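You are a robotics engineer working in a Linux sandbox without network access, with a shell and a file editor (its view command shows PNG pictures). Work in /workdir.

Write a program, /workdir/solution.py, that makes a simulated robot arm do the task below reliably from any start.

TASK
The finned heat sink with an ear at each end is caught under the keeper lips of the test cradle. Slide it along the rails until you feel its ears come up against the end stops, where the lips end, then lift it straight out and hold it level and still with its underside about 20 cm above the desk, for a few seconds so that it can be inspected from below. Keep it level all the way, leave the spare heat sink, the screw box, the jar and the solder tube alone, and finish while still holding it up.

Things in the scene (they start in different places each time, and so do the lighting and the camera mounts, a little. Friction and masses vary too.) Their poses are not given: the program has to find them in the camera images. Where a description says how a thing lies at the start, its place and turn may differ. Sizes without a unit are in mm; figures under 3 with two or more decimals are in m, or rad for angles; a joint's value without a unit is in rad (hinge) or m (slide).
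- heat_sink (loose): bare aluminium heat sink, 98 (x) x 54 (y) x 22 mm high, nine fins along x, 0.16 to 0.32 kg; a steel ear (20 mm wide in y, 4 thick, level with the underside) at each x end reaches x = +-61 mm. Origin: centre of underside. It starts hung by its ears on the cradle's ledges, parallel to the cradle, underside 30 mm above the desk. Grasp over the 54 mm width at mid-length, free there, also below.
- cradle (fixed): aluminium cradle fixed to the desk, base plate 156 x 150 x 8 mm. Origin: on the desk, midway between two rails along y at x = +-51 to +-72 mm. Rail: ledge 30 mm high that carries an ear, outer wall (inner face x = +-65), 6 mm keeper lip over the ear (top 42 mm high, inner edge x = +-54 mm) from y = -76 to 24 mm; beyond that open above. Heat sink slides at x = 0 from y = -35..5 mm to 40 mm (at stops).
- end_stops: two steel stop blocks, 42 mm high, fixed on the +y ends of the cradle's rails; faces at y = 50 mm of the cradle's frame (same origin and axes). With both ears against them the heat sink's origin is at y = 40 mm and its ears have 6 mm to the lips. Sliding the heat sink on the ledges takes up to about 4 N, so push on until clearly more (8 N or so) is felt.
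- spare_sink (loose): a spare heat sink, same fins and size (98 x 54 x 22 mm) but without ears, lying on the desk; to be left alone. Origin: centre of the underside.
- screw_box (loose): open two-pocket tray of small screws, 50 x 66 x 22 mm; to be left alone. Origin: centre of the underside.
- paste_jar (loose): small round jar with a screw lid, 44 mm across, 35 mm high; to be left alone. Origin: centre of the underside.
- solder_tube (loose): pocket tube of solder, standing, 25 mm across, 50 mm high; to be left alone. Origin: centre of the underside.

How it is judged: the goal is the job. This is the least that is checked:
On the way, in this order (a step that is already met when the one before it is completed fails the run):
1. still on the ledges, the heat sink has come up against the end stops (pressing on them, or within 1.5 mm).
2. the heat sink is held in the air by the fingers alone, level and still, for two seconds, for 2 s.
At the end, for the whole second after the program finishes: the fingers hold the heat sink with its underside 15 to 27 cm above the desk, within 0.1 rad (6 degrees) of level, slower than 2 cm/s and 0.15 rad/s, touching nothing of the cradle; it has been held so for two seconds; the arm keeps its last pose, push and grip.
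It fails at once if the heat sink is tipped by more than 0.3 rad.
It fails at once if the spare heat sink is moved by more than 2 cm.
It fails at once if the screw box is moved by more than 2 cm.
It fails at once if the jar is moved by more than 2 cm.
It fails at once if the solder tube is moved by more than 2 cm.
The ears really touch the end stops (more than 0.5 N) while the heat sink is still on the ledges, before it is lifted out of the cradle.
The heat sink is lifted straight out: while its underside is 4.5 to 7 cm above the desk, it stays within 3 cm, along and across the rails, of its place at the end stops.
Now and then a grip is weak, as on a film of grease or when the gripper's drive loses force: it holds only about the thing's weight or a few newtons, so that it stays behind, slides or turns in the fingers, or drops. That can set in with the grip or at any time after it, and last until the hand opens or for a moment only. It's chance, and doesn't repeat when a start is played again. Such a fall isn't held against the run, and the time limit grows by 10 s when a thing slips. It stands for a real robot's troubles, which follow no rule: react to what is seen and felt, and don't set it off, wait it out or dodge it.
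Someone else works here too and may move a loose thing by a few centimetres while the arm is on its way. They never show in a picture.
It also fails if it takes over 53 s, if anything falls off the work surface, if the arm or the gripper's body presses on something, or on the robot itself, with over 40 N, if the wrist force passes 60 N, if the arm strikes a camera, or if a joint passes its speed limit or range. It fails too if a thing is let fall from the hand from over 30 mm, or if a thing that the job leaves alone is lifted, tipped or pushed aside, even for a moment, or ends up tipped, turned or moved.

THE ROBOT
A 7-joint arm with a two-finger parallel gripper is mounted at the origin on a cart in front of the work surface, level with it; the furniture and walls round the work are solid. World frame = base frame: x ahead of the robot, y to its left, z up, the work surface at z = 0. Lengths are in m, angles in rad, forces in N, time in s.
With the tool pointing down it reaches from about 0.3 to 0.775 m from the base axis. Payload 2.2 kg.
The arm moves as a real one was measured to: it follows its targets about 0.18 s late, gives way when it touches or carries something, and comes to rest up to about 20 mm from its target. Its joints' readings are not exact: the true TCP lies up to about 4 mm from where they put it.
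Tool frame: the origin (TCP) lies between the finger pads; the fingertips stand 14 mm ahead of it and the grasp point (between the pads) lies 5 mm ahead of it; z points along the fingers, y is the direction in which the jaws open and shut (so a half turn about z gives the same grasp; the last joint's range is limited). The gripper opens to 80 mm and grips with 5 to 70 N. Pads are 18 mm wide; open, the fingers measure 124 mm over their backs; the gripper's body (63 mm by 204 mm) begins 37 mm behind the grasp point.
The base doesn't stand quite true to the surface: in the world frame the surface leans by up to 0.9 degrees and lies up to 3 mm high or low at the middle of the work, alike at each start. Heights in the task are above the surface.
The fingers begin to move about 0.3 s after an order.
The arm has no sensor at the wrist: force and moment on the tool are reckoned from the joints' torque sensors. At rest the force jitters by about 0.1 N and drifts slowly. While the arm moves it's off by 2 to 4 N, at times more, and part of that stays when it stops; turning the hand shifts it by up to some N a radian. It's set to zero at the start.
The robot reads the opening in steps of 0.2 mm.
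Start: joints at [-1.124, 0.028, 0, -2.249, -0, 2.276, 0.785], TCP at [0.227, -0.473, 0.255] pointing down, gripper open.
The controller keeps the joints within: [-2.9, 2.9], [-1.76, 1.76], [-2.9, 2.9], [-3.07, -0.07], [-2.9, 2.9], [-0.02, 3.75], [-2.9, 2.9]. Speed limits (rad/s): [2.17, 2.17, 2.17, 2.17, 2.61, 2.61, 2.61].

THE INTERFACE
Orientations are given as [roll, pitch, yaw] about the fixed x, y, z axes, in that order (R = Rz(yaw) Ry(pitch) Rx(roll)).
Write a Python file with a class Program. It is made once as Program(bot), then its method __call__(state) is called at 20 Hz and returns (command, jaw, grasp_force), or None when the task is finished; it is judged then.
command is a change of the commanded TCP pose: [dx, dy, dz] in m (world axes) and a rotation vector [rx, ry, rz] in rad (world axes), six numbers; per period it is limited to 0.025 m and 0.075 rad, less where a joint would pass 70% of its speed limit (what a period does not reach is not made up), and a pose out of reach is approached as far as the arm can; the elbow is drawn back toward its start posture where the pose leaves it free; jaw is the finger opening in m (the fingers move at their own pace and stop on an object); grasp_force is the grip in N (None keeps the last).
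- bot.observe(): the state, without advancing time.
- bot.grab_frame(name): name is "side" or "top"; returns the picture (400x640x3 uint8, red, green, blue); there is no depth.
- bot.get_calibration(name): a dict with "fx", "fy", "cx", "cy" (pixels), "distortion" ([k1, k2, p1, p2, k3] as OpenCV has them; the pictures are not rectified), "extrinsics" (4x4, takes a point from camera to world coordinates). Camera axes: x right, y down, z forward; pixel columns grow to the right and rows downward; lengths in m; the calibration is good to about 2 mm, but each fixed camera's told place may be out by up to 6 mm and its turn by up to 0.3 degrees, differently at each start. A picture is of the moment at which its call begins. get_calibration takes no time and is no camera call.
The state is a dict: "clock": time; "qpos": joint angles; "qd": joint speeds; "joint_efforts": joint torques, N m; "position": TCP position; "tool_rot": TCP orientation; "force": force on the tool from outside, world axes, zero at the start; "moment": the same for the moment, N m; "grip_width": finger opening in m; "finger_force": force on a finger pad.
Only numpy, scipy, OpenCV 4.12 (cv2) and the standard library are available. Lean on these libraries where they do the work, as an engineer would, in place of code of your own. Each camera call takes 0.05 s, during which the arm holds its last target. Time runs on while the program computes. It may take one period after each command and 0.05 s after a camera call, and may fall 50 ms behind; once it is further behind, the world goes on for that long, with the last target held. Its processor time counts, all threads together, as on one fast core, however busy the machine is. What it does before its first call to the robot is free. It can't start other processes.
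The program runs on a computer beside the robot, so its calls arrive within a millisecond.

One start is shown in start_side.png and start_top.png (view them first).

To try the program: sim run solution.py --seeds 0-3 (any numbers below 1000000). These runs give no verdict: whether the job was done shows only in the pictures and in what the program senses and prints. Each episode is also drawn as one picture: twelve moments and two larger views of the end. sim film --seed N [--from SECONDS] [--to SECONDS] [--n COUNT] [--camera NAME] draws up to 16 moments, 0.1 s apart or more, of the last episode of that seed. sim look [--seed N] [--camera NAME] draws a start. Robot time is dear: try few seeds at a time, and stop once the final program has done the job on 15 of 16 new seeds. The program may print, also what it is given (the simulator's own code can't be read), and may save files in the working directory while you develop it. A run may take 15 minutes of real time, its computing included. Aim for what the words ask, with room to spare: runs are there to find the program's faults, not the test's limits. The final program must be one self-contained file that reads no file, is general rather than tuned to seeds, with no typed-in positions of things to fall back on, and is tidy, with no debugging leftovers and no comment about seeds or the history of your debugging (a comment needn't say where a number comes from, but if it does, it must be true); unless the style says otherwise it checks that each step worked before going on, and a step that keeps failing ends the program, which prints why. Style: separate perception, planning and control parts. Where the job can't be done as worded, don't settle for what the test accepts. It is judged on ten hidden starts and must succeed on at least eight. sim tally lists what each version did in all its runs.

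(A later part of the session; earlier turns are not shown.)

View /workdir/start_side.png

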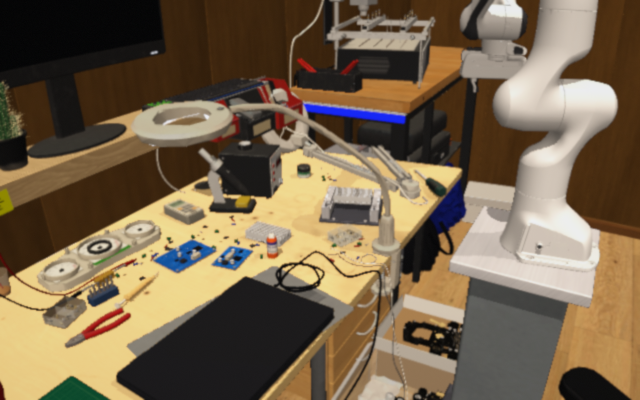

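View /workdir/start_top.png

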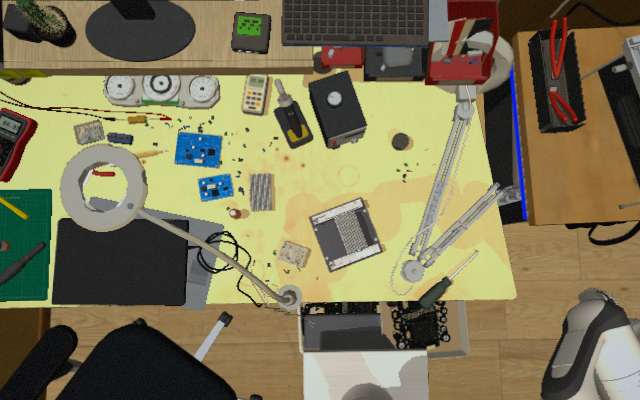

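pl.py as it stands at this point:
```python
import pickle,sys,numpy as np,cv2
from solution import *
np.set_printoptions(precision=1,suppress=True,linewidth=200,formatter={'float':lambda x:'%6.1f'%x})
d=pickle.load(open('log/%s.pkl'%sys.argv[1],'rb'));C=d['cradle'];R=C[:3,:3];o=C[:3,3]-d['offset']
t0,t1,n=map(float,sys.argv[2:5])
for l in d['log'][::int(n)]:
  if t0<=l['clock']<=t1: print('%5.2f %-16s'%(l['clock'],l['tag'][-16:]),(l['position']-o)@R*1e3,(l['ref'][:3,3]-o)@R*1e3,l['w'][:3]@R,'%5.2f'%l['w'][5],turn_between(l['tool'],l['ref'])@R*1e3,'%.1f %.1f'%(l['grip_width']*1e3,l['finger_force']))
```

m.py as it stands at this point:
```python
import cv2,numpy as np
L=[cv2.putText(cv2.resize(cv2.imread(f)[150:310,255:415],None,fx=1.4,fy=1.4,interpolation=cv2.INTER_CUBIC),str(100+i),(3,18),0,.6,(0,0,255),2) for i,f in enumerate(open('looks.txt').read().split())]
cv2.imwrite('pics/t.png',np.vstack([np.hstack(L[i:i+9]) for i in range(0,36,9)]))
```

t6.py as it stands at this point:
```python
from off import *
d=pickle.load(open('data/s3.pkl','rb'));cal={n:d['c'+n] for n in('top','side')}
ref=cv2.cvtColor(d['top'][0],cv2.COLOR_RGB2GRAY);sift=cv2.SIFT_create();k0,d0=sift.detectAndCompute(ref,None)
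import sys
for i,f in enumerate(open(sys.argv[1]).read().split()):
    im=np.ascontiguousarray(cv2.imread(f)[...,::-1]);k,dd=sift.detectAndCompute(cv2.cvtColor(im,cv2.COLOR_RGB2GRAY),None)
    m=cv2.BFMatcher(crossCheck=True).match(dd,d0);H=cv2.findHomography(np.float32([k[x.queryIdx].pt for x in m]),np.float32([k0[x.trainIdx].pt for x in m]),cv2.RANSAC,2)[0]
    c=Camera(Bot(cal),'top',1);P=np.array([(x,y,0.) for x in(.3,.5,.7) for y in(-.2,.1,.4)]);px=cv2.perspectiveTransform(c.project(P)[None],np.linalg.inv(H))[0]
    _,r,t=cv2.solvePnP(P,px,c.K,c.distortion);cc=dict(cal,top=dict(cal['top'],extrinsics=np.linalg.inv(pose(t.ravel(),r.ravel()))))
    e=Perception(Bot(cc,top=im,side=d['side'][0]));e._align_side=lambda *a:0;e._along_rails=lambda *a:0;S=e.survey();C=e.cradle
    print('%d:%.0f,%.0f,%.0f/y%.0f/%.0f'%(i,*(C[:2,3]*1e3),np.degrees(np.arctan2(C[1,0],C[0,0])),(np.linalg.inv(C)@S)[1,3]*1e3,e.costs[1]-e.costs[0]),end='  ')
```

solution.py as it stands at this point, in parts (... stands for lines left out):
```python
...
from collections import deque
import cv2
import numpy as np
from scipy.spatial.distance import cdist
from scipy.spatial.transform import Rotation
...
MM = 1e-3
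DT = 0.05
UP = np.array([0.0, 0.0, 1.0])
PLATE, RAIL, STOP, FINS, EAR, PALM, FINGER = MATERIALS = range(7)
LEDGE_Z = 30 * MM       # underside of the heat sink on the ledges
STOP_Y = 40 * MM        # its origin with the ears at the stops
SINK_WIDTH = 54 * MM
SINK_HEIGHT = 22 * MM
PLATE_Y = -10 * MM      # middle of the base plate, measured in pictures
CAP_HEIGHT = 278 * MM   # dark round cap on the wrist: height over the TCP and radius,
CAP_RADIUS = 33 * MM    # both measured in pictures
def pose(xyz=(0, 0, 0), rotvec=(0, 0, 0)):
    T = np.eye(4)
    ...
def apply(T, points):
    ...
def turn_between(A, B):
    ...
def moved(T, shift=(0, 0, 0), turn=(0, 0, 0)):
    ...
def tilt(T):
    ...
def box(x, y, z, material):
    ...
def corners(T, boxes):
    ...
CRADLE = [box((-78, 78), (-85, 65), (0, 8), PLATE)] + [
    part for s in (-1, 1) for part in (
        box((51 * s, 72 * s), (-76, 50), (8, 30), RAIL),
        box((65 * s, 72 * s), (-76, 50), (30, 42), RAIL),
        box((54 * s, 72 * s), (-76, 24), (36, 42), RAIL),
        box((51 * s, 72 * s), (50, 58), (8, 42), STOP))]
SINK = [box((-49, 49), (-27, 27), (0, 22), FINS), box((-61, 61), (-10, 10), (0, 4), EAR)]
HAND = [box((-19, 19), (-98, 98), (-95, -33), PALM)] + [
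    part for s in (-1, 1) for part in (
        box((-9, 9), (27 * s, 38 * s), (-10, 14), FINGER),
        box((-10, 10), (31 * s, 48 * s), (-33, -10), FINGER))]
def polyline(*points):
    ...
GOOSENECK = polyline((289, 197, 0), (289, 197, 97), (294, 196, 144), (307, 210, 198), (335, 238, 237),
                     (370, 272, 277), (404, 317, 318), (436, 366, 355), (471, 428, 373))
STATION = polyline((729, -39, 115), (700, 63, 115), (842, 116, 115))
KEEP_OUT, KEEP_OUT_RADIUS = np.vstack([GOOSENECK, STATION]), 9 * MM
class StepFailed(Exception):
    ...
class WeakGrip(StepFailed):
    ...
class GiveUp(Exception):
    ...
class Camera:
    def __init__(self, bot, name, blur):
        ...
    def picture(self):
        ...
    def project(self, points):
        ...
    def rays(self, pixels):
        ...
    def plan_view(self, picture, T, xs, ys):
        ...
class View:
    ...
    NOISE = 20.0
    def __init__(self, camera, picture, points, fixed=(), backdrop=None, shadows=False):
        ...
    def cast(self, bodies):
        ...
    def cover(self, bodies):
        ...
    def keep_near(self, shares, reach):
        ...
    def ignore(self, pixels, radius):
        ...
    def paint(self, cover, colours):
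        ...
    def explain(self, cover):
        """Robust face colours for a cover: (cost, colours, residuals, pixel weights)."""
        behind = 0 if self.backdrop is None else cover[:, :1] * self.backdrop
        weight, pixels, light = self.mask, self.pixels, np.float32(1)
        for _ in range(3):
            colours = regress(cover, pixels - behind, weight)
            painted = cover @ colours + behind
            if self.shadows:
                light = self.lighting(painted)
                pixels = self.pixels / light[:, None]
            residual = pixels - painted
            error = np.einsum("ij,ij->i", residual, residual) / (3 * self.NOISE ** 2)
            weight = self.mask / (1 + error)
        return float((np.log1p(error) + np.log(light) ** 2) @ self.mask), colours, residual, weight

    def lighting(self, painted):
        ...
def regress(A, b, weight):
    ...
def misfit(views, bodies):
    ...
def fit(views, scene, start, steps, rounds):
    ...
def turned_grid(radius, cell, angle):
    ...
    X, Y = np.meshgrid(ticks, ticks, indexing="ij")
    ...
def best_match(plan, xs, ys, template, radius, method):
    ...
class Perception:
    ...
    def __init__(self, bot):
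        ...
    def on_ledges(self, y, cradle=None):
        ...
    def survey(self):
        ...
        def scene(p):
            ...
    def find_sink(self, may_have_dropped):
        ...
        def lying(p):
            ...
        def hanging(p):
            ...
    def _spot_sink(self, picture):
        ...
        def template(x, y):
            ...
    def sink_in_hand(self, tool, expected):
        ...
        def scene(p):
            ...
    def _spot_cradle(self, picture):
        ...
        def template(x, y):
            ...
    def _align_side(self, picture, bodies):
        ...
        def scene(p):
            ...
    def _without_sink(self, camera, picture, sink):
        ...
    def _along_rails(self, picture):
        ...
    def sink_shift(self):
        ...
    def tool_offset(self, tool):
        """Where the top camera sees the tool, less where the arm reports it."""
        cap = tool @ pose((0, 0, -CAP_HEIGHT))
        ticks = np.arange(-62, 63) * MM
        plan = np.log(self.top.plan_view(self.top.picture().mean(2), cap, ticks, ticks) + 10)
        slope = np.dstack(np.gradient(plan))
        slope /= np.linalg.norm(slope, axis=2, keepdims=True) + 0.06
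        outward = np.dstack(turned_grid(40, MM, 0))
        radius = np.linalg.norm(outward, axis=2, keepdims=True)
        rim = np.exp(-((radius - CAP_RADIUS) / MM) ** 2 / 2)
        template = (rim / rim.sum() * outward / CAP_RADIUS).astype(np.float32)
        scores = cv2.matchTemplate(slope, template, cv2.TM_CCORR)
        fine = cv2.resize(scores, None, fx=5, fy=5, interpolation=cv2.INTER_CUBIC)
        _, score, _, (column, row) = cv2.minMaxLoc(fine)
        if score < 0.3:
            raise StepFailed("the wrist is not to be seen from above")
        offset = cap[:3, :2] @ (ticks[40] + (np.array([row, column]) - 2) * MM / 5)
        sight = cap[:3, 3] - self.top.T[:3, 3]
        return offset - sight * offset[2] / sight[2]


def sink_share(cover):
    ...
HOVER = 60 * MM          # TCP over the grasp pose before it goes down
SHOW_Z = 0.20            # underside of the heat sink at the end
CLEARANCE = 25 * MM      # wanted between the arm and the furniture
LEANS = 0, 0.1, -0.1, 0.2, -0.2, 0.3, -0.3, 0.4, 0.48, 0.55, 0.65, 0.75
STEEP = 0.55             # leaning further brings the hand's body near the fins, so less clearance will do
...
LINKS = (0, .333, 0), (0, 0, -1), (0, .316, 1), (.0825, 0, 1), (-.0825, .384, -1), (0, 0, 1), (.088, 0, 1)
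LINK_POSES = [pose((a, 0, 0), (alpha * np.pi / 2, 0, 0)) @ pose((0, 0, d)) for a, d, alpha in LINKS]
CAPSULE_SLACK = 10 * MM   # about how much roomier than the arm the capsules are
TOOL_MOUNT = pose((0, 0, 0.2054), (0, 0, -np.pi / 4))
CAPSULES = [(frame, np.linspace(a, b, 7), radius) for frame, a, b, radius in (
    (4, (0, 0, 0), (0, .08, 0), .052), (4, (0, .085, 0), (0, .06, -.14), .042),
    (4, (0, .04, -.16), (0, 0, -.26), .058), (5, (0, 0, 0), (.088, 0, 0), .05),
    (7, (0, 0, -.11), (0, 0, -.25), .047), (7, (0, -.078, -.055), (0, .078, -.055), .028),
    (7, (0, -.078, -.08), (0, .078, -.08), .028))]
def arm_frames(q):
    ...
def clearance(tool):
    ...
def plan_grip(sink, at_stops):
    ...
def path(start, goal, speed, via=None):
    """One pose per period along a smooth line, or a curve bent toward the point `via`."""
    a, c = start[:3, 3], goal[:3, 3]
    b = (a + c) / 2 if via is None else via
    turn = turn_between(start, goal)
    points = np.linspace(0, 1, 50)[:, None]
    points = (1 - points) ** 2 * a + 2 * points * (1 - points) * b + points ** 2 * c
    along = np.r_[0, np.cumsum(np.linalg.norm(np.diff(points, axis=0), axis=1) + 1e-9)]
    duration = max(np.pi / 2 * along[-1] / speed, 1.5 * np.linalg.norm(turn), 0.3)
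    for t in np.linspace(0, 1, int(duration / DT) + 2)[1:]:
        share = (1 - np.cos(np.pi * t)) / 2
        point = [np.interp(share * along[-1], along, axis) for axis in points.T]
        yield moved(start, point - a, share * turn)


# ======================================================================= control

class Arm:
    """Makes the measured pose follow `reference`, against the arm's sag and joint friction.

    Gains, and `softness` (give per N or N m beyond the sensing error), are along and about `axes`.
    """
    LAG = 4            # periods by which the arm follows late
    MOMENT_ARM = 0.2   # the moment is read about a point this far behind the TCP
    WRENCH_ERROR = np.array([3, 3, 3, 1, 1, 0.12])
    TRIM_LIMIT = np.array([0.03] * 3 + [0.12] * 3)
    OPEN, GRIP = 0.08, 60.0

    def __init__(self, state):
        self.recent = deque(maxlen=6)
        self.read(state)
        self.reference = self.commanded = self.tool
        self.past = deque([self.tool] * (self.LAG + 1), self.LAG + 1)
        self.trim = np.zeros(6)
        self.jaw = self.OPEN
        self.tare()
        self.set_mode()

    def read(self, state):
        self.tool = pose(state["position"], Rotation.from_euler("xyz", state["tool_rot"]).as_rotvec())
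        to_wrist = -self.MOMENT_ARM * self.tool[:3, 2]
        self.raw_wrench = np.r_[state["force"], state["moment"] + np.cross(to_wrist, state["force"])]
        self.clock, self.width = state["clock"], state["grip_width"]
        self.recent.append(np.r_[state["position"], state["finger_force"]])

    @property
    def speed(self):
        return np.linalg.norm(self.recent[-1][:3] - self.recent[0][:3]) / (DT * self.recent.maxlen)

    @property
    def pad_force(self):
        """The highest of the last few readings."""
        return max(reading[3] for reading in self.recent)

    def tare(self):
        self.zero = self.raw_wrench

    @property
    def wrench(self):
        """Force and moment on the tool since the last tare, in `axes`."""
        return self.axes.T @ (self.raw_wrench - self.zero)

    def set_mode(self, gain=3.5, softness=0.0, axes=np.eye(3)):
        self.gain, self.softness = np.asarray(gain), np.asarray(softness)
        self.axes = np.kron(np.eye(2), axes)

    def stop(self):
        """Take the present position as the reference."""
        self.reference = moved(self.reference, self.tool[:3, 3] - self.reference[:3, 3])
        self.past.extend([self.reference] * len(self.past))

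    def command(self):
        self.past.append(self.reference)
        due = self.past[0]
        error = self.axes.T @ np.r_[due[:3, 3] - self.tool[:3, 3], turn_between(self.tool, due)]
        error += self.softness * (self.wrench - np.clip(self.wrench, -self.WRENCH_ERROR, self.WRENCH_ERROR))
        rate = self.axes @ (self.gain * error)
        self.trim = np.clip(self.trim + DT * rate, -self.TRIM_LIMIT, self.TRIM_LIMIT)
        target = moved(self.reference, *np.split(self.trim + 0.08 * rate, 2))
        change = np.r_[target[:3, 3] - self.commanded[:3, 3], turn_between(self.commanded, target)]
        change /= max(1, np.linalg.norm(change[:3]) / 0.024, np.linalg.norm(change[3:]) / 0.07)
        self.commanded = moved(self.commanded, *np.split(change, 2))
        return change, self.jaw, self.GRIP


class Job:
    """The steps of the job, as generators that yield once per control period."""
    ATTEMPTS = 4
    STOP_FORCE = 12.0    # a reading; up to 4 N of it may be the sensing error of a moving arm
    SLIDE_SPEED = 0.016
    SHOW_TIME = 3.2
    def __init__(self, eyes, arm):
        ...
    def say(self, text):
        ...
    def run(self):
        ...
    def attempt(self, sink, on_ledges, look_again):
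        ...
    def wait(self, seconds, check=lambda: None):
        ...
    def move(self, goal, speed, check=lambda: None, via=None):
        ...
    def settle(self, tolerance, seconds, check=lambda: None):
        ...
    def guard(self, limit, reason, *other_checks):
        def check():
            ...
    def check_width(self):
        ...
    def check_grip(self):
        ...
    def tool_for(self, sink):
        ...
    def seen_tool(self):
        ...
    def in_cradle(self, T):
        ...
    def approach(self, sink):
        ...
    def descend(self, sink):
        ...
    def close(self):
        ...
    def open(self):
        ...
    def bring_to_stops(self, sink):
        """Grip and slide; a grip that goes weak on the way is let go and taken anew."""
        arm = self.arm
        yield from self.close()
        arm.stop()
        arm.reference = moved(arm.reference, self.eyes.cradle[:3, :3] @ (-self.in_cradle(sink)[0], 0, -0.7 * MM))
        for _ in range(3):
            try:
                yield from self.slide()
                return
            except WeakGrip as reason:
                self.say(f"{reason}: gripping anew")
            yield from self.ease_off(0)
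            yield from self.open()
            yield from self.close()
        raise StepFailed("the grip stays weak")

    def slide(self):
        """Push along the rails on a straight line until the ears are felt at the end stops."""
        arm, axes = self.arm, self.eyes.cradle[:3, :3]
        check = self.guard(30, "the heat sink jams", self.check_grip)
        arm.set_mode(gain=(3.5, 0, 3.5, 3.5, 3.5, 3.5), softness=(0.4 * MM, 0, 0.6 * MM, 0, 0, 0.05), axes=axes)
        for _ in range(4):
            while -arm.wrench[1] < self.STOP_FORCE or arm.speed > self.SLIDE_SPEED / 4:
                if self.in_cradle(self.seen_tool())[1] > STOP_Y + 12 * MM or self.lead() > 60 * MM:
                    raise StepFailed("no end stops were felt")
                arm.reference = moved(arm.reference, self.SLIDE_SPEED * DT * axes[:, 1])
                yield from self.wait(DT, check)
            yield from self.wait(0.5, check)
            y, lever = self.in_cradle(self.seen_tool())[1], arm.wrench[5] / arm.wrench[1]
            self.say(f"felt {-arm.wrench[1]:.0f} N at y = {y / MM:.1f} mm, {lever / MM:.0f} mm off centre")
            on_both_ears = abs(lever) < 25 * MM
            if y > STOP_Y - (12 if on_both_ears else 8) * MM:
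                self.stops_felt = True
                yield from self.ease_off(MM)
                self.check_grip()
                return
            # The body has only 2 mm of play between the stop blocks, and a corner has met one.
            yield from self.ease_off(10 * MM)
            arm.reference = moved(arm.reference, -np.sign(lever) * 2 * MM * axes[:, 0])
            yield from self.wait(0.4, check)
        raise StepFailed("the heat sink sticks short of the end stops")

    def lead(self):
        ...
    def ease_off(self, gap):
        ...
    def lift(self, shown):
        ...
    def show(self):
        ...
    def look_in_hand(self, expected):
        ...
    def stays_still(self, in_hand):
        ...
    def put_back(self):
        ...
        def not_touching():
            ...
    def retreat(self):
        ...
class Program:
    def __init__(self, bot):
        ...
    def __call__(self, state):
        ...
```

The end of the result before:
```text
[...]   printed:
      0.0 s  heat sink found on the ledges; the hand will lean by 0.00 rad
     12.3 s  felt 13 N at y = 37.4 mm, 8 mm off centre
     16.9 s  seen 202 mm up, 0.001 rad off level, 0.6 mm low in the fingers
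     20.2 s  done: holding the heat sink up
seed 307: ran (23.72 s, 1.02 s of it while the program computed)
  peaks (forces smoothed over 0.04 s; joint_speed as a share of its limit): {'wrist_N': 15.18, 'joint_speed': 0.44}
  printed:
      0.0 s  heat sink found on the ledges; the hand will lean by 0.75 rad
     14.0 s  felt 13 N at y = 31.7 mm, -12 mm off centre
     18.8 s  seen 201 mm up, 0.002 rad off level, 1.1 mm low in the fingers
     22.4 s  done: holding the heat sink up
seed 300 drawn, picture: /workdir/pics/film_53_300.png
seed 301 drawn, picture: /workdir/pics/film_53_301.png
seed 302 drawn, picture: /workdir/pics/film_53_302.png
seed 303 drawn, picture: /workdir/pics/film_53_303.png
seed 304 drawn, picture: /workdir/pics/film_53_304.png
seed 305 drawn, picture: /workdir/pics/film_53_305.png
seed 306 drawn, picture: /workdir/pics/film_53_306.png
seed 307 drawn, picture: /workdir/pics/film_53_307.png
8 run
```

```bash
cd /workdir; python3 - <<'E'
s=open('solution.py').read()
def rep(a,b):
    global s
    assert s.count(a)==1,a
    s=s.replace(a,b)
rep('''        return offset - sight * offset[2] / sight[2]
''','''        # The fingers lie a little aside of where the cap puts them, more so the more the hand leans,
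        # as measured against the end stops.
        aside = -(2 + 6 * np.sin(tilt(tool))) * MM * tool[:3, 1]
        return offset - sight * offset[2] / sight[2] + aside
''')
rep('''        for _ in range(3):
            try:
                yield from self.slide()
                return
            except WeakGrip as reason:
                self.say(f"{reason}: gripping anew")
''','''        for regrips in range(self.REGRIPS + 1):
            try:
                yield from self.slide()
                return
            except WeakGrip as reason:
                if regrips == self.REGRIPS:
                    raise
                self.say(f"{reason}: gripping anew")
''')
rep('''        raise StepFailed("the grip stays weak")\n''','')
rep("    ATTEMPTS = 4\n","    ATTEMPTS = 4\n    REGRIPS = 4\n")
rep('''            yield from self.wait(0.5, check)
            y, lever = self.in_cradle(self.seen_tool())[1], arm.wrench[5] / arm.wrench[1]
''','''            for _ in range(4):   # the hand gives way about the vertical until both ears bear
                yield from self.wait(0.4, check)
                lever = arm.wrench[5] / arm.wrench[1]
                on_both_ears = abs(lever) < 25 * MM
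                if on_both_ears:
                    break
            y = self.in_cradle(self.seen_tool())[1]
''')
rep('''            on_both_ears = abs(lever) < 25 * MM
            if y > STOP_Y - (12 if on_both_ears else 8) * MM:''','''            if y > STOP_Y - (10 if on_both_ears else 7) * MM:''')
open('solution.py','w').write(s)
E
cat > inj.py <<'E'

_cg=Job.check_grip
def cg(self):
    if self.arm.clock>9.9 and not hasattr(self,'did') and self.eyes.top.T[0,3]!=0.40996:
        self.did=1;raise WeakGrip('injected')
    _cg(self)
Job.check_grip=cg
E
cat solution.py inj.py dbg_tail.py > dbg2.py; sim run dbg2.py --seeds 301 | tee g.txt; python3 pl.py $(grep 'log ' g.txt | awk '{print $2}') 9 19 4
```

```text
seed 301: ran (24.27 s, 0.67 s of it while the program computed)
  peaks (forces smoothed over 0.04 s; joint_speed as a share of its limit): {'wrist_N': 11.22, 'joint_speed': 0.45}
  printed:
      0.0 s  heat sink found on the ledges; the hand will lean by 0.55 rad
      9.9 s  injected: gripping anew
     15.0 s  felt 13 N at y = 40.8 mm, 13 mm off centre
     19.6 s  seen 206 mm up, 0.005 rad off level, -3.2 mm low in the fingers
     22.9 s  done: holding the heat sink up
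    log 0.38641
seed 301 drawn, picture: /workdir/pics/film_54_301.png
1 run
 9.07 stops/slide/wait [   3.3    9.1   46.7] [   3.5   13.9   46.0] [   0.9   -1.4    0.8] -0.29 [  -2.1   -0.2   -3.4] 53.1 59.6
 9.27 stops/slide/wait [   3.2   12.1   46.7] [   3.5   17.1   46.0] [   0.1   -2.5    0.9] -0.37 [  -5.5    0.1   -1.7] 53.1 59.6
 9.47 stops/slide/wait [   3.2   14.6   46.7] [   3.5   20.3   46.0] [   0.3   -3.1    0.3] -0.49 [  -9.1    0.3    1.8] 53.1 59.6
 9.67 stops/slide/wait [   3.1   17.2   46.7] [   3.5   23.5   46.0] [   0.3   -3.0    0.6] -0.50 [ -10.0    0.5    4.0] 53.1 59.6
 9.87 stops/slide/wait [   2.9   20.4   46.6] [   3.5   26.7   46.0] [  -0.2   -2.2    0.0] -0.31 [  -4.5    0.9   11.9] 53.1 59.6
10.07 ps/ease_off/move [   2.5   23.7   46.6] [   3.5   22.7   46.0] [  -0.7   -2.2   -0.4] -0.26 [  -0.9    1.1   12.9] 53.1 59.6
10.27 ps/ease_off/wait [   2.8   23.1   46.6] [   3.5   21.3   46.0] [  -1.1   -0.4   -0.7]  0.02 [   1.0    1.7   13.2] 53.1 59.6
10.47 _stops/open/wait [   3.6   21.4   46.6] [   3.5   21.3   46.0] [  -1.7    0.7    0.6]  0.36 [   2.7    2.9   15.4] 53.1 59.6
10.67 _stops/open/wait [   3.7   21.4   46.6] [   3.5   21.3   46.0] [  -1.7    0.9    0.5]  0.35 [   2.7    3.0   15.4] 53.1 59.6
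10.87 _stops/open/wait [   4.0   21.2   46.5] [   3.5   21.3   46.0] [  -1.1    0.7    0.4]  0.32 [   2.9    3.3   15.7] 64.0 0.0
11.07 _stops/open/wait [   4.2   21.0   46.4] [   3.5   21.3   46.0] [  -1.2    0.5    0.1]  0.29 [   3.2    3.4   16.0] 79.2 0.0
11.27 stops/close/wait [   4.2   20.9   46.3] [   3.5   21.3   46.0] [  -1.3    0.3    0.2]  0.28 [   3.5    3.4   16.0] 79.9 0.0
11.47 stops/close/wait [   4.2   20.9   46.3] [   3.5   21.3   46.0] [   0.0    0.1   -0.0] -0.01 [   3.9    3.5   15.8] 77.9 0.0
11.67 stops/close/wait [   4.2   20.9   46.3] [   3.5   21.3   46.0] [   0.2   -0.0    0.0] -0.04 [   4.2    3.6   15.7] 59.2 0.0
11.87 stops/close/wait [   4.4   20.9   46.4] [   3.5   21.3   46.0] [  -0.0   -0.1    0.8] -0.06 [   4.6    3.9   15.5] 53.1 59.7
12.07 stops/slide/wait [   4.4   20.9   46.4] [   3.5   22.9   46.0] [  -0.1   -0.0    0.8] -0.06 [   4.7    3.9   15.4] 53.1 59.7
12.27 stops/slide/wait [   4.3   21.5   46.4] [   3.5   26.1   46.0] [   0.2   -1.0    0.9] -0.12 [   4.7    4.0   14.3] 53.1 59.7
12.47 stops/slide/wait [   4.0   24.4   46.3] [   3.5   29.3   46.0] [   1.4   -1.5    1.1] -0.42 [   4.7    4.0    9.2] 53.1 59.7
12.67 stops/slide/wait [   3.9   27.1   46.3] [   3.5   32.5   46.0] [   1.8   -1.9    1.7] -0.60 [   4.7    4.4    4.3] 53.1 59.7
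12.87 stops/slide/wait [   4.0   29.0   46.3] [   3.5   35.7   46.0] [   1.4   -1.8    1.7] -0.46 [   0.8    4.3    7.3] 53.1 59.7
13.07 stops/slide/wait [   4.2   31.0   46.3] [   3.5   38.9   46.0] [   1.2   -2.6    1.5] -0.52 [  -4.0    4.0   11.8] 53.1 59.7
13.27 stops/slide/wait [   4.2   33.8   46.3] [   3.5   42.1   46.0] [   1.4   -2.4    2.0] -0.54 [  -6.3    4.2   10.4] 53.1 59.7
13.47 stops/slide/wait [   4.0   37.2   46.2] [   3.5   45.3   46.0] [   2.0   -2.3    3.1] -0.60 [  -4.2    3.5   12.2] 53.1 59.7
13.67 stops/slide/wait [   3.8   39.6   46.2] [   3.5   48.5   46.0] [   2.1   -4.2    4.2] -0.50 [  -1.2    1.9   17.2] 53.1 59.6
13.87 stops/slide/wait [   3.9   39.6   46.2] [   3.5   51.7   46.0] [   2.1   -5.4    3.9] -0.44 [  -1.0    0.5   17.3] 53.1 59.6
14.07 stops/slide/wait [   3.8   39.7   46.2] [   3.5   54.9   46.0] [   2.3   -7.0    3.9] -0.39 [  -0.8   -0.2   17.3] 53.1 59.6
14.27 stops/slide/wait [   3.8   39.9   46.2] [   3.5   58.1   46.0] [   2.1   -9.0    3.8] -0.25 [  -0.8   -0.4   16.9] 53.1 59.6
14.47 stops/slide/wait [   3.9   40.1   46.2] [   3.5   61.3   46.0] [   2.3  -11.0    3.8] -0.18 [   0.2   -0.7   16.1] 53.1 59.5
14.67 stops/slide/wait [   3.9   40.4   46.3] [   3.5   62.9   46.0] [   2.4  -12.5    4.1] -0.12 [   2.9   -0.6   12.5] 53.1 59.5
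14.87 stops/slide/wait [   4.0   40.8   46.3] [   3.5   62.9   46.0] [   2.5  -13.0    4.0] -0.15 [   6.5    0.2    6.3] 53.1 59.5
15.07 de/ease_off/move [   4.0   40.8   46.3] [   3.5   60.7   46.0] [   2.5  -12.7    3.9] -0.17 [   6.6    0.2    6.2] 53.1 59.5
15.27 de/ease_off/move [   4.0   40.7   46.3] [   3.5   47.8   46.0] [   2.2  -10.2    3.9] -0.12 [   6.8    0.2    6.3] 53.1 59.5
15.47 de/ease_off/move [   4.0   40.2   46.2] [   3.5   39.8   46.0] [   1.9   -4.6    3.9] -0.45 [   7.0    0.1    6.4] 53.1 59.6
15.67 de/ease_off/wait [   4.0   40.0   46.2] [   3.5   39.8   46.0] [   1.8   -2.5    3.4] -0.53 [   6.7    0.0    7.2] 53.1 59.6
15.87 ttempt/lift/move [   4.2   39.6   46.2] [   3.5   39.8   47.3] [   1.6   -2.0    3.1] -0.47 [   3.1   -0.7   14.0] 53.1 59.6
16.07 ttempt/lift/move [   4.2   39.3   46.3] [   3.5   39.8   50.8] [   1.6   -1.6    2.6] -0.40 [   0.8   -1.1   18.5] 53.1 59.6
16.27 ttempt/lift/move [   4.2   39.3   46.3] [   3.5   39.8   55.9] [   1.5   -1.6    2.5] -0.37 [   0.8   -1.1   18.4] 53.1 59.6
16.47 ttempt/lift/move [   4.1   39.3   47.1] [   3.5   39.8   61.5] [   1.7   -0.8   -0.6] -0.39 [   0.9   -2.0   18.3] 53.1 59.6
16.67 ttempt/lift/move [   4.3   39.4   54.6] [   3.5   39.8   66.2] [   1.2   -0.9   -2.7] -0.26 [   0.7   -4.5   17.1] 53.1 59.6
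16.87 ttempt/lift/move [   6.3   40.4   67.3] [   3.5   39.8   69.3] [   1.4    0.3   -2.0] -0.19 [  -1.6   -0.1   13.7] 53.1 59.6
17.07 ttempt/lift/move [   6.2   40.9   73.1] [   3.5   39.8   70.2] [   2.5   -0.4   -1.6] -0.47 [  -2.6    2.5   12.0] 53.1 59.6
17.27 ttempt/lift/move [   2.8   40.6   71.4] [   3.5   39.8   75.7] [   2.9    0.3   -1.8] -0.48 [  -2.3   -4.5   10.7] 53.1 59.6
17.47 ttempt/lift/move [   2.9   40.6   72.6] [   3.5   39.8   87.9] [   2.2    0.8   -2.8] -0.25 [  -3.8   -3.3    8.4] 53.1 59.6
17.67 ttempt/lift/move [   3.8   40.6   83.6] [   3.4   39.8  105.6] [   2.3    0.9   -1.9] -0.23 [  -4.4   -2.1    6.6] 53.1 59.6
17.87 ttempt/lift/move [   4.5   40.7  103.8] [   3.4   39.9  127.2] [   2.4    0.2   -2.0] -0.38 [  -4.5   -1.6    4.5] 53.1 59.6
18.07 ttempt/lift/move [   4.6   40.6  127.3] [   3.2   39.9  150.4] [   2.6   -0.2   -1.6] -0.48 [  -4.6   -0.9    2.0] 53.1 59.6
18.27 ttempt/lift/move [   3.4   40.4  150.8] [   3.1   39.9  173.1] [   2.0   -0.5   -2.1] -0.43 [  -4.5   -1.0   -0.5] 53.1 59.6
18.47 ttempt/lift/move [   1.5   40.1  173.3] [   2.9   39.9  193.0] [   2.4   -1.7   -3.2] -0.68 [  -4.3   -1.1   -2.9] 53.1 59.6
18.67 ttempt/lift/move [  -0.9   39.7  193.2] [   2.7   40.0  208.1] [   2.5   -1.2   -1.7] -0.65 [  -4.1   -0.6   -5.0] 53.1 59.6
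18.87 ttempt/lift/move [  -1.7   39.6  209.1] [   2.6   40.0  217.1] [   1.8    0.1   -1.2] -0.29 [  -4.2    0.2   -6.7] 53.1 59.6
```

```bash
cd /workdir; python3 -m pyflakes solution.py 2>&1 | head; awk 'length>120' solution.py; grep -n "seed\|print(\|open(" solution.py; sim run solution.py --seeds 400-415 | grep -v drawn
```

```text
645:        print(f"{self.arm.clock:5.1f} s  {text}")
764:    def open(self):
786:            yield from self.open()
907:            yield from self.open()
seed 400: ran (23.7 s, 0.45 s of it while the program computed)
  peaks (forces smoothed over 0.04 s; joint_speed as a share of its limit): {'wrist_N': 11.26, 'joint_speed': 0.39}
  printed:
      0.0 s  heat sink found on the ledges; the hand will lean by 0.00 rad
     14.0 s  felt 13 N at y = 39.1 mm, -18 mm off centre
     19.1 s  seen 204 mm up, 0.001 rad off level, -3.6 mm low in the fingers
     22.4 s  done: holding the heat sink up
seed 401: ran (1.92 s, 0.52 s of it while the program computed)
  peaks (forces smoothed over 0.04 s; joint_speed as a share of its limit): {'wrist_N': 0.06, 'joint_speed': 0.0}
  printed:
      0.0 s  giving up: the heat sink cannot be reached without touching the furniture
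seed 402: ran (23.66 s, 0.51 s of it while the program computed)
  peaks (forces smoothed over 0.04 s; joint_speed as a share of its limit): {'wrist_N': 12.54, 'joint_speed': 0.37}
  printed:
      0.0 s  heat sink found on the ledges; the hand will lean by 0.10 rad
     13.8 s  felt 13 N at y = 39.2 mm, -1 mm off centre
     19.0 s  seen 198 mm up, 0.002 rad off level, 2.0 mm low in the fingers
     22.3 s  done: holding the heat sink up
seed 403: ran (27.07 s, 0.47 s of it while the program computed)
  peaks (forces smoothed over 0.04 s; joint_speed as a share of its limit): {'wrist_N': 12.43, 'joint_speed': 0.43}
  printed:
      0.0 s  heat sink found on the ledges; the hand will lean by 0.48 rad
      8.3 s  the grip is weak (41 N): gripping anew
     17.7 s  felt 14 N at y = 39.6 mm, 27 mm off centre
     22.4 s  seen 205 mm up, 0.003 rad off level, -2.7 mm low in the fingers
     25.7 s  done: holding the heat sink up
seed 404: ran (24.74 s, 0.79 s of it while the program computed)
  peaks (forces smoothed over 0.04 s; joint_speed as a share of its limit): {'wrist_N': 13.54, 'joint_speed': 0.33}
  printed:
      0.0 s  heat sink found on the ledges; the hand will lean by 0.10 rad
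     14.8 s  felt 13 N at y = 38.9 mm, 8 mm off centre
     20.0 s  seen 205 mm up, 0.001 rad off level, -4.7 mm low in the fingers
     23.4 s  done: holding the heat sink up
seed 405: ran (23.24 s, 0.39 s of it while the program computed)
  peaks (forces smoothed over 0.04 s; joint_speed as a share of its limit): {'wrist_N': 11.8, 'joint_speed': 0.36}
  printed:
      0.0 s  heat sink found on the ledges; the hand will lean by 0.00 rad
     13.4 s  felt 13 N at y = 41.0 mm, -6 mm off centre
     18.6 s  seen 201 mm up, 0.002 rad off level, -1.4 mm low in the fingers
     21.9 s  done: holding the heat sink up
seed 406: ran (22.74 s, 0.59 s of it while the program computed)
  peaks (forces smoothed over 0.04 s; joint_speed as a share of its limit): {'wrist_N': 12.08, 'joint_speed': 0.36}
  printed:
      0.0 s  heat sink found on the ledges; the hand will lean by 0.00 rad
     12.8 s  felt 13 N at y = 40.3 mm, -20 mm off centre
     18.0 s  seen 201 mm up, 0.002 rad off level, -1.6 mm low in the fingers
     21.4 s  done: holding the heat sink up
seed 407: ran (22.27 s, 0.67 s of it while the program computed)
  peaks (forces smoothed over 0.04 s; joint_speed as a share of its limit): {'wrist_N': 11.67, 'joint_speed': 0.36}
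  printed:
      0.0 s  heat sink found on the ledges; the hand will lean by 0.00 rad
     12.4 s  felt 13 N at y = 40.1 mm, 1 mm off centre
     17.4 s  seen 201 mm up, 0.002 rad off level, -1.8 mm low in the fingers
     20.9 s  done: holding the heat sink up
seed 408: ran (22.46 s, 0.66 s of it while the program computed)
  peaks (forces smoothed over 0.04 s; joint_speed as a share of its limit): {'wrist_N': 12.28, 'joint_speed': 0.36}
  printed:
      0.0 s  heat sink found on the ledges; the hand will lean by 0.00 rad
     12.7 s  felt 13 N at y = 42.1 mm, 10 mm off centre
     17.8 s  seen 201 mm up, 0.001 rad off level, -0.1 mm low in the fingers
     21.1 s  done: holding the heat sink up
seed 409: ran (22.24 s, 0.44 s of it while the program computed)
  peaks (forces smoothed over 0.04 s; joint_speed as a share of its limit): {'wrist_N': 10.13, 'joint_speed': 0.36}
  printed:
      0.0 s  heat sink found on the ledges; the hand will lean by 0.00 rad
     12.6 s  felt 12 N at y = 40.2 mm, 1 mm off centre
     17.6 s  seen 200 mm up, 0.000 rad off level, 0.9 mm low in the fingers
     20.9 s  done: holding the heat sink up
seed 410: ran (22.96 s, 1.01 s of it while the program computed)
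  peaks (forces smoothed over 0.04 s; joint_speed as a share of its limit): {'wrist_N': 15.06, 'joint_speed': 0.45}
  printed:
      0.0 s  heat sink found on the ledges; the hand will lean by 0.75 rad
     12.8 s  felt 13 N at y = 41.1 mm, 14 mm off centre
     17.9 s  seen 204 mm up, 0.001 rad off level, -3.0 mm low in the fingers
     21.6 s  done: holding the heat sink up
seed 411: ran (23.88 s, 0.48 s of it while the program computed)
  peaks (forces smoothed over 0.04 s; joint_speed as a share of its limit): {'wrist_N': 14.39, 'joint_speed': 0.38}
  printed:
      0.0 s  heat sink found on the ledges; the hand will lean by 0.00 rad
     13.9 s  felt 13 N at y = 38.9 mm, 2 mm off centre
     19.2 s  seen 200 mm up, 0.002 rad off level, 0.2 mm low in the fingers
     22.5 s  done: holding the heat sink up
seed 412: ran (21.64 s, 0.49 s of it while the program computed)
  peaks (forces smoothed over 0.04 s; joint_speed as a share of its limit): {'wrist_N': 11.87, 'joint_speed': 0.38}
  printed:
      0.0 s  heat sink found on the ledges; the hand will lean by 0.00 rad
     11.9 s  felt 12 N at y = 39.4 mm, -10 mm off centre
     17.0 s  seen 203 mm up, 0.000 rad off level, -1.6 mm low in the fingers
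     20.3 s  done: holding the heat sink up
seed 413: ran (22.85 s, 0.95 s of it while the program computed)
  peaks (forces smoothed over 0.04 s; joint_speed as a share of its limit): {'wrist_N': 12.85, 'joint_speed': 0.39}
  printed:
      0.0 s  heat sink found on the ledges; the hand will lean by 0.00 rad
     13.1 s  felt 13 N at y = 39.2 mm, -4 mm off centre
     18.2 s  seen 202 mm up, 0.001 rad off level, -0.8 mm low in the fingers
     21.5 s  done: holding the heat sink up
seed 414: ran (25.32 s, 0.42 s of it while the program computed)
  peaks (forces smoothed over 0.04 s; joint_speed as a share of its limit): {'wrist_N': 14.45, 'joint_speed': 0.39}
  printed:
      0.0 s  heat sink found on the ledges; the hand will lean by 0.20 rad
      8.7 s  the grip is weak (23 N): gripping anew
     16.0 s  felt 13 N at y = 40.3 mm, 47 mm off centre
     20.7 s  seen 205 mm up, 0.002 rad off level, -2.9 mm low in the fingers
     24.0 s  done: holding the heat sink up
seed 415: ran (21.97 s, 0.32 s of it while the program computed)
  peaks (forces smoothed over 0.04 s; joint_speed as a share of its limit): {'wrist_N': 12.79, 'joint_speed': 0.44}
  printed:
      0.0 s  heat sink found on the ledges; the hand will lean by 0.55 rad
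     12.6 s  felt 13 N at y = 39.4 mm, 22 mm off centre
     17.3 s  seen 206 mm up, 0.047 rad off level, -4.5 mm low in the fingers
     20.6 s  done: holding the heat sink up
16 run
```

```bash
cd /workdir; python3 - <<'E'
import cv2,glob,numpy as np
L=[]
for s in range(400,416):
    f=sorted(glob.glob(f'pics/film_*_{s}.png'))
    if not f: L.append(np.zeros((440,440,3),np.uint8));continue
    im=cv2.imread(f[-1])[745:965,810:1030];L.append(cv2.putText(cv2.resize(im,None,fx=2,fy=2,interpolation=cv2.INTER_CUBIC),str(s),(5,25),0,.8,(0,255,0),2))
cv2.imwrite('pics/t.png',np.vstack([np.hstack(L[i:i+4]) for i in range(0,16,4)]))
E
sim look --seed 401 --camera top | awk '{print $2}' > l3.txt; cp $(cat l3.txt) pics/s.png; sed -i 's/e.costs\[1\]-e.costs\[0\]/0/' t6.py; python3 t6.py l3.txt; echo; sim tally | tail -4; wc -l solution.py
```

View /workdir/pics/t.png

View /workdir/pics/s.png

```text
0:696,-81,-30/y-6/0  
version 9, dbg.py: 1 runs, on seeds 219; peak wrist force 11 N, highest fall 0 mm, largest shift of a thing to be left alone 0 mm
version 10, solution.py: 8 runs, on seeds 300-307; peak wrist force 15 N, highest fall 0 mm, largest shift of a thing to be left alone 0 mm
version 11, dbg2.py: 1 runs, on seeds 301; peak wrist force 11 N, highest fall 0 mm, largest shift of a thing to be left alone 0 mm
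version 12, solution.py as it stands: 16 runs, on seeds 400-415; peak wrist force 15 N, highest fall 0 mm, largest shift of a thing to be left alone 0 mm
932 solution.py
```

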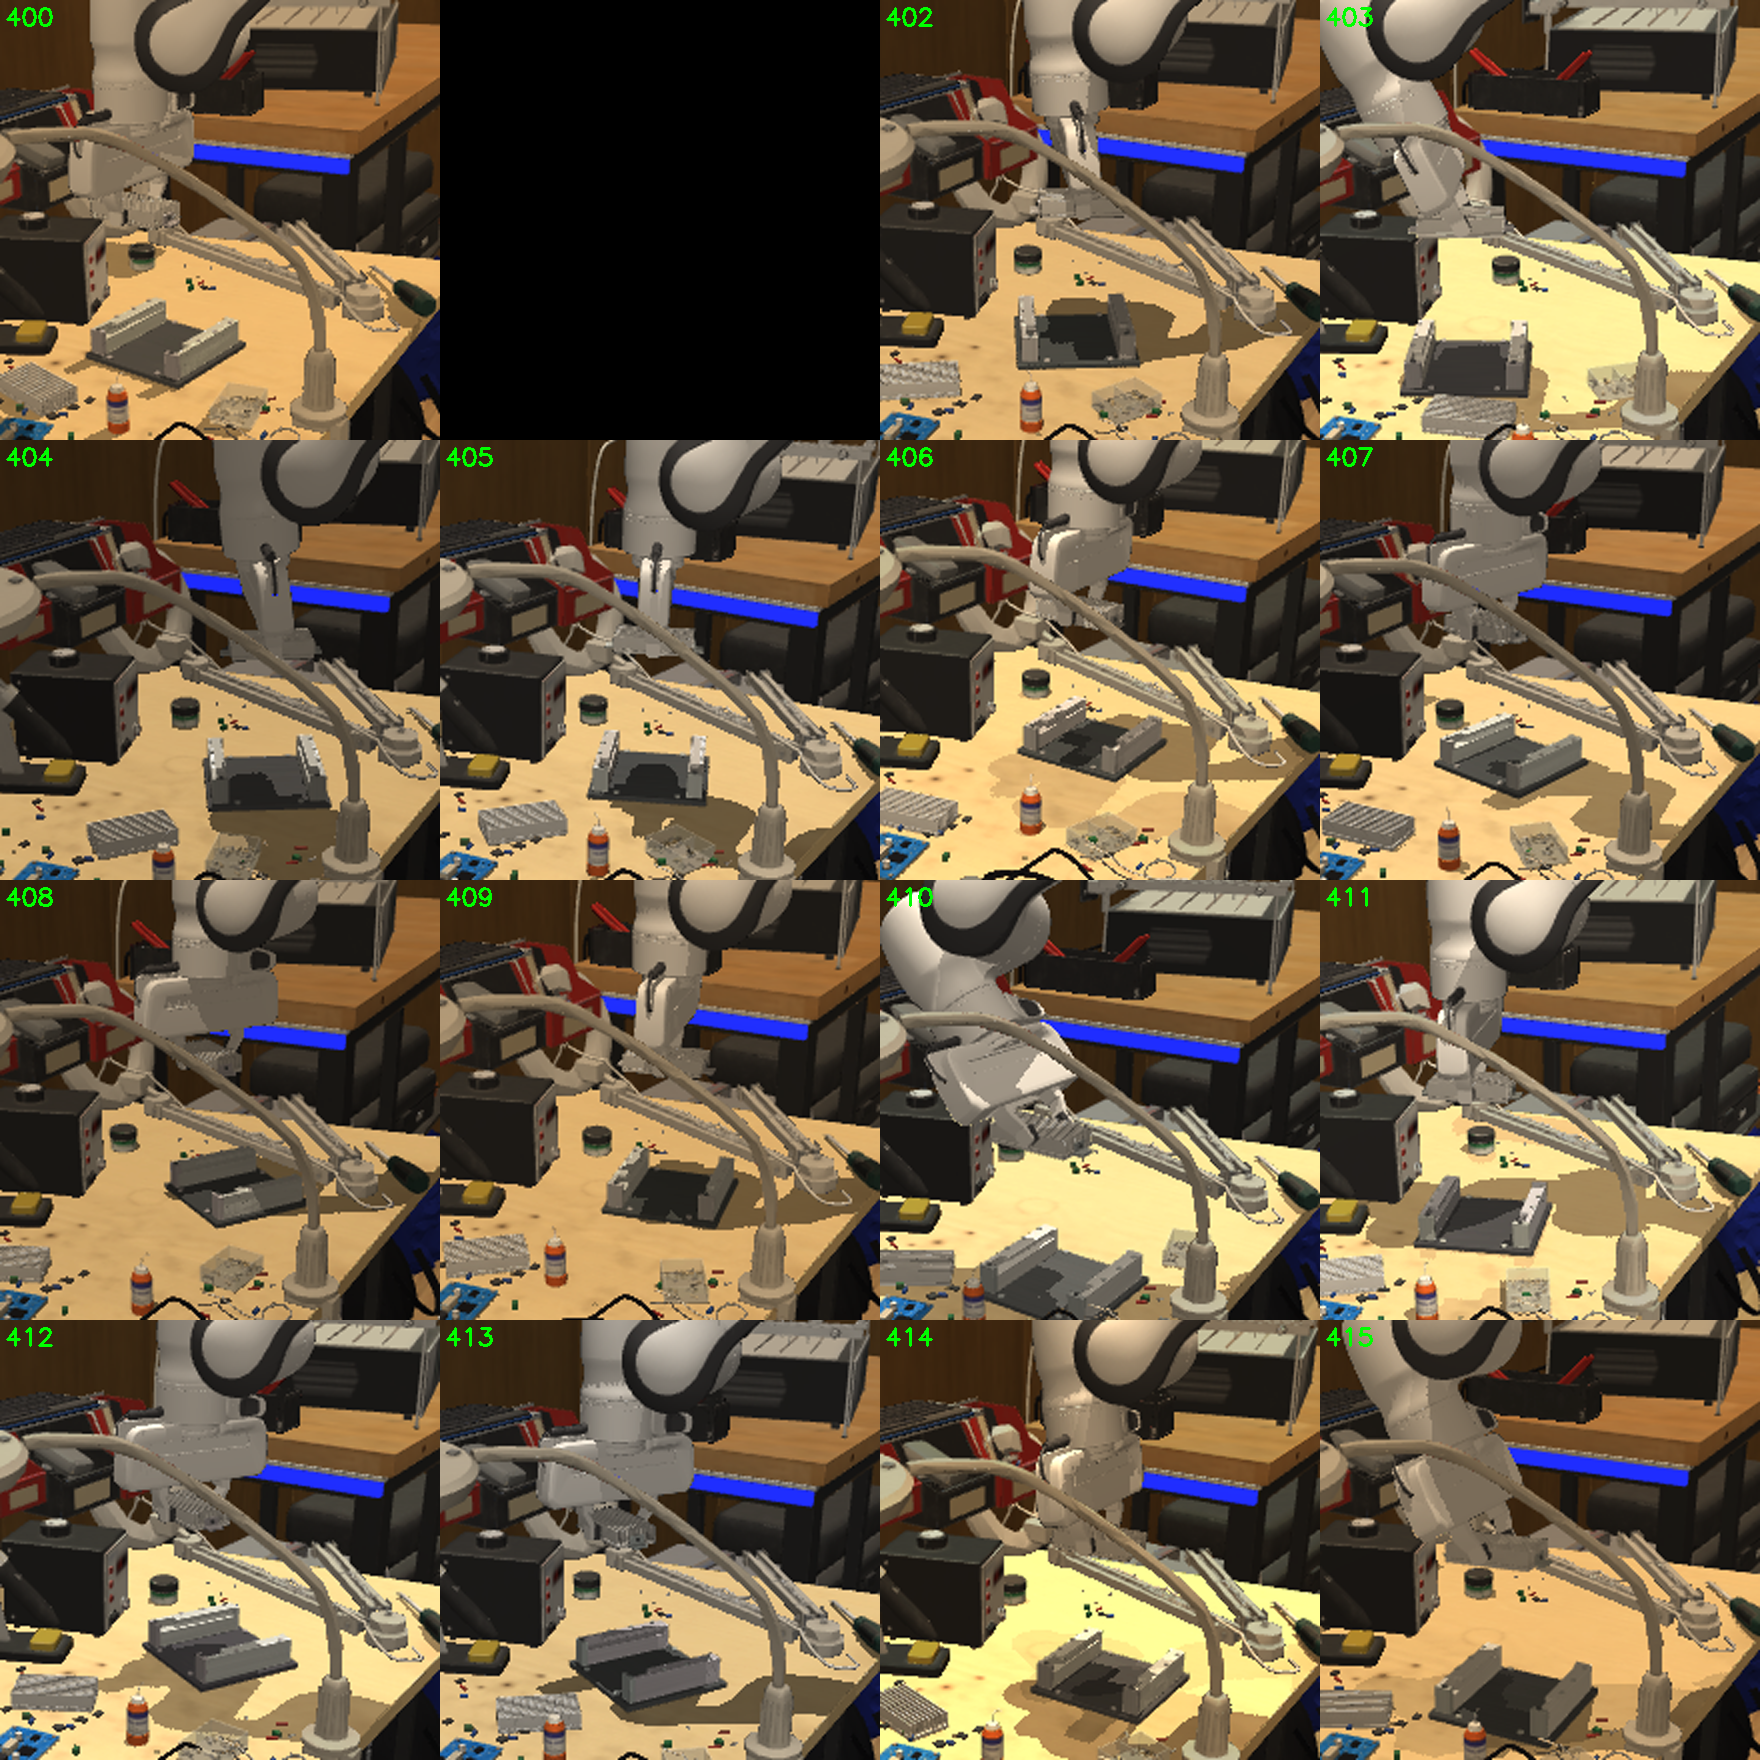

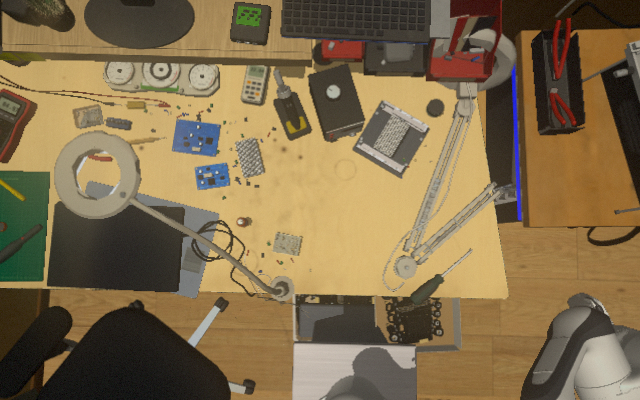

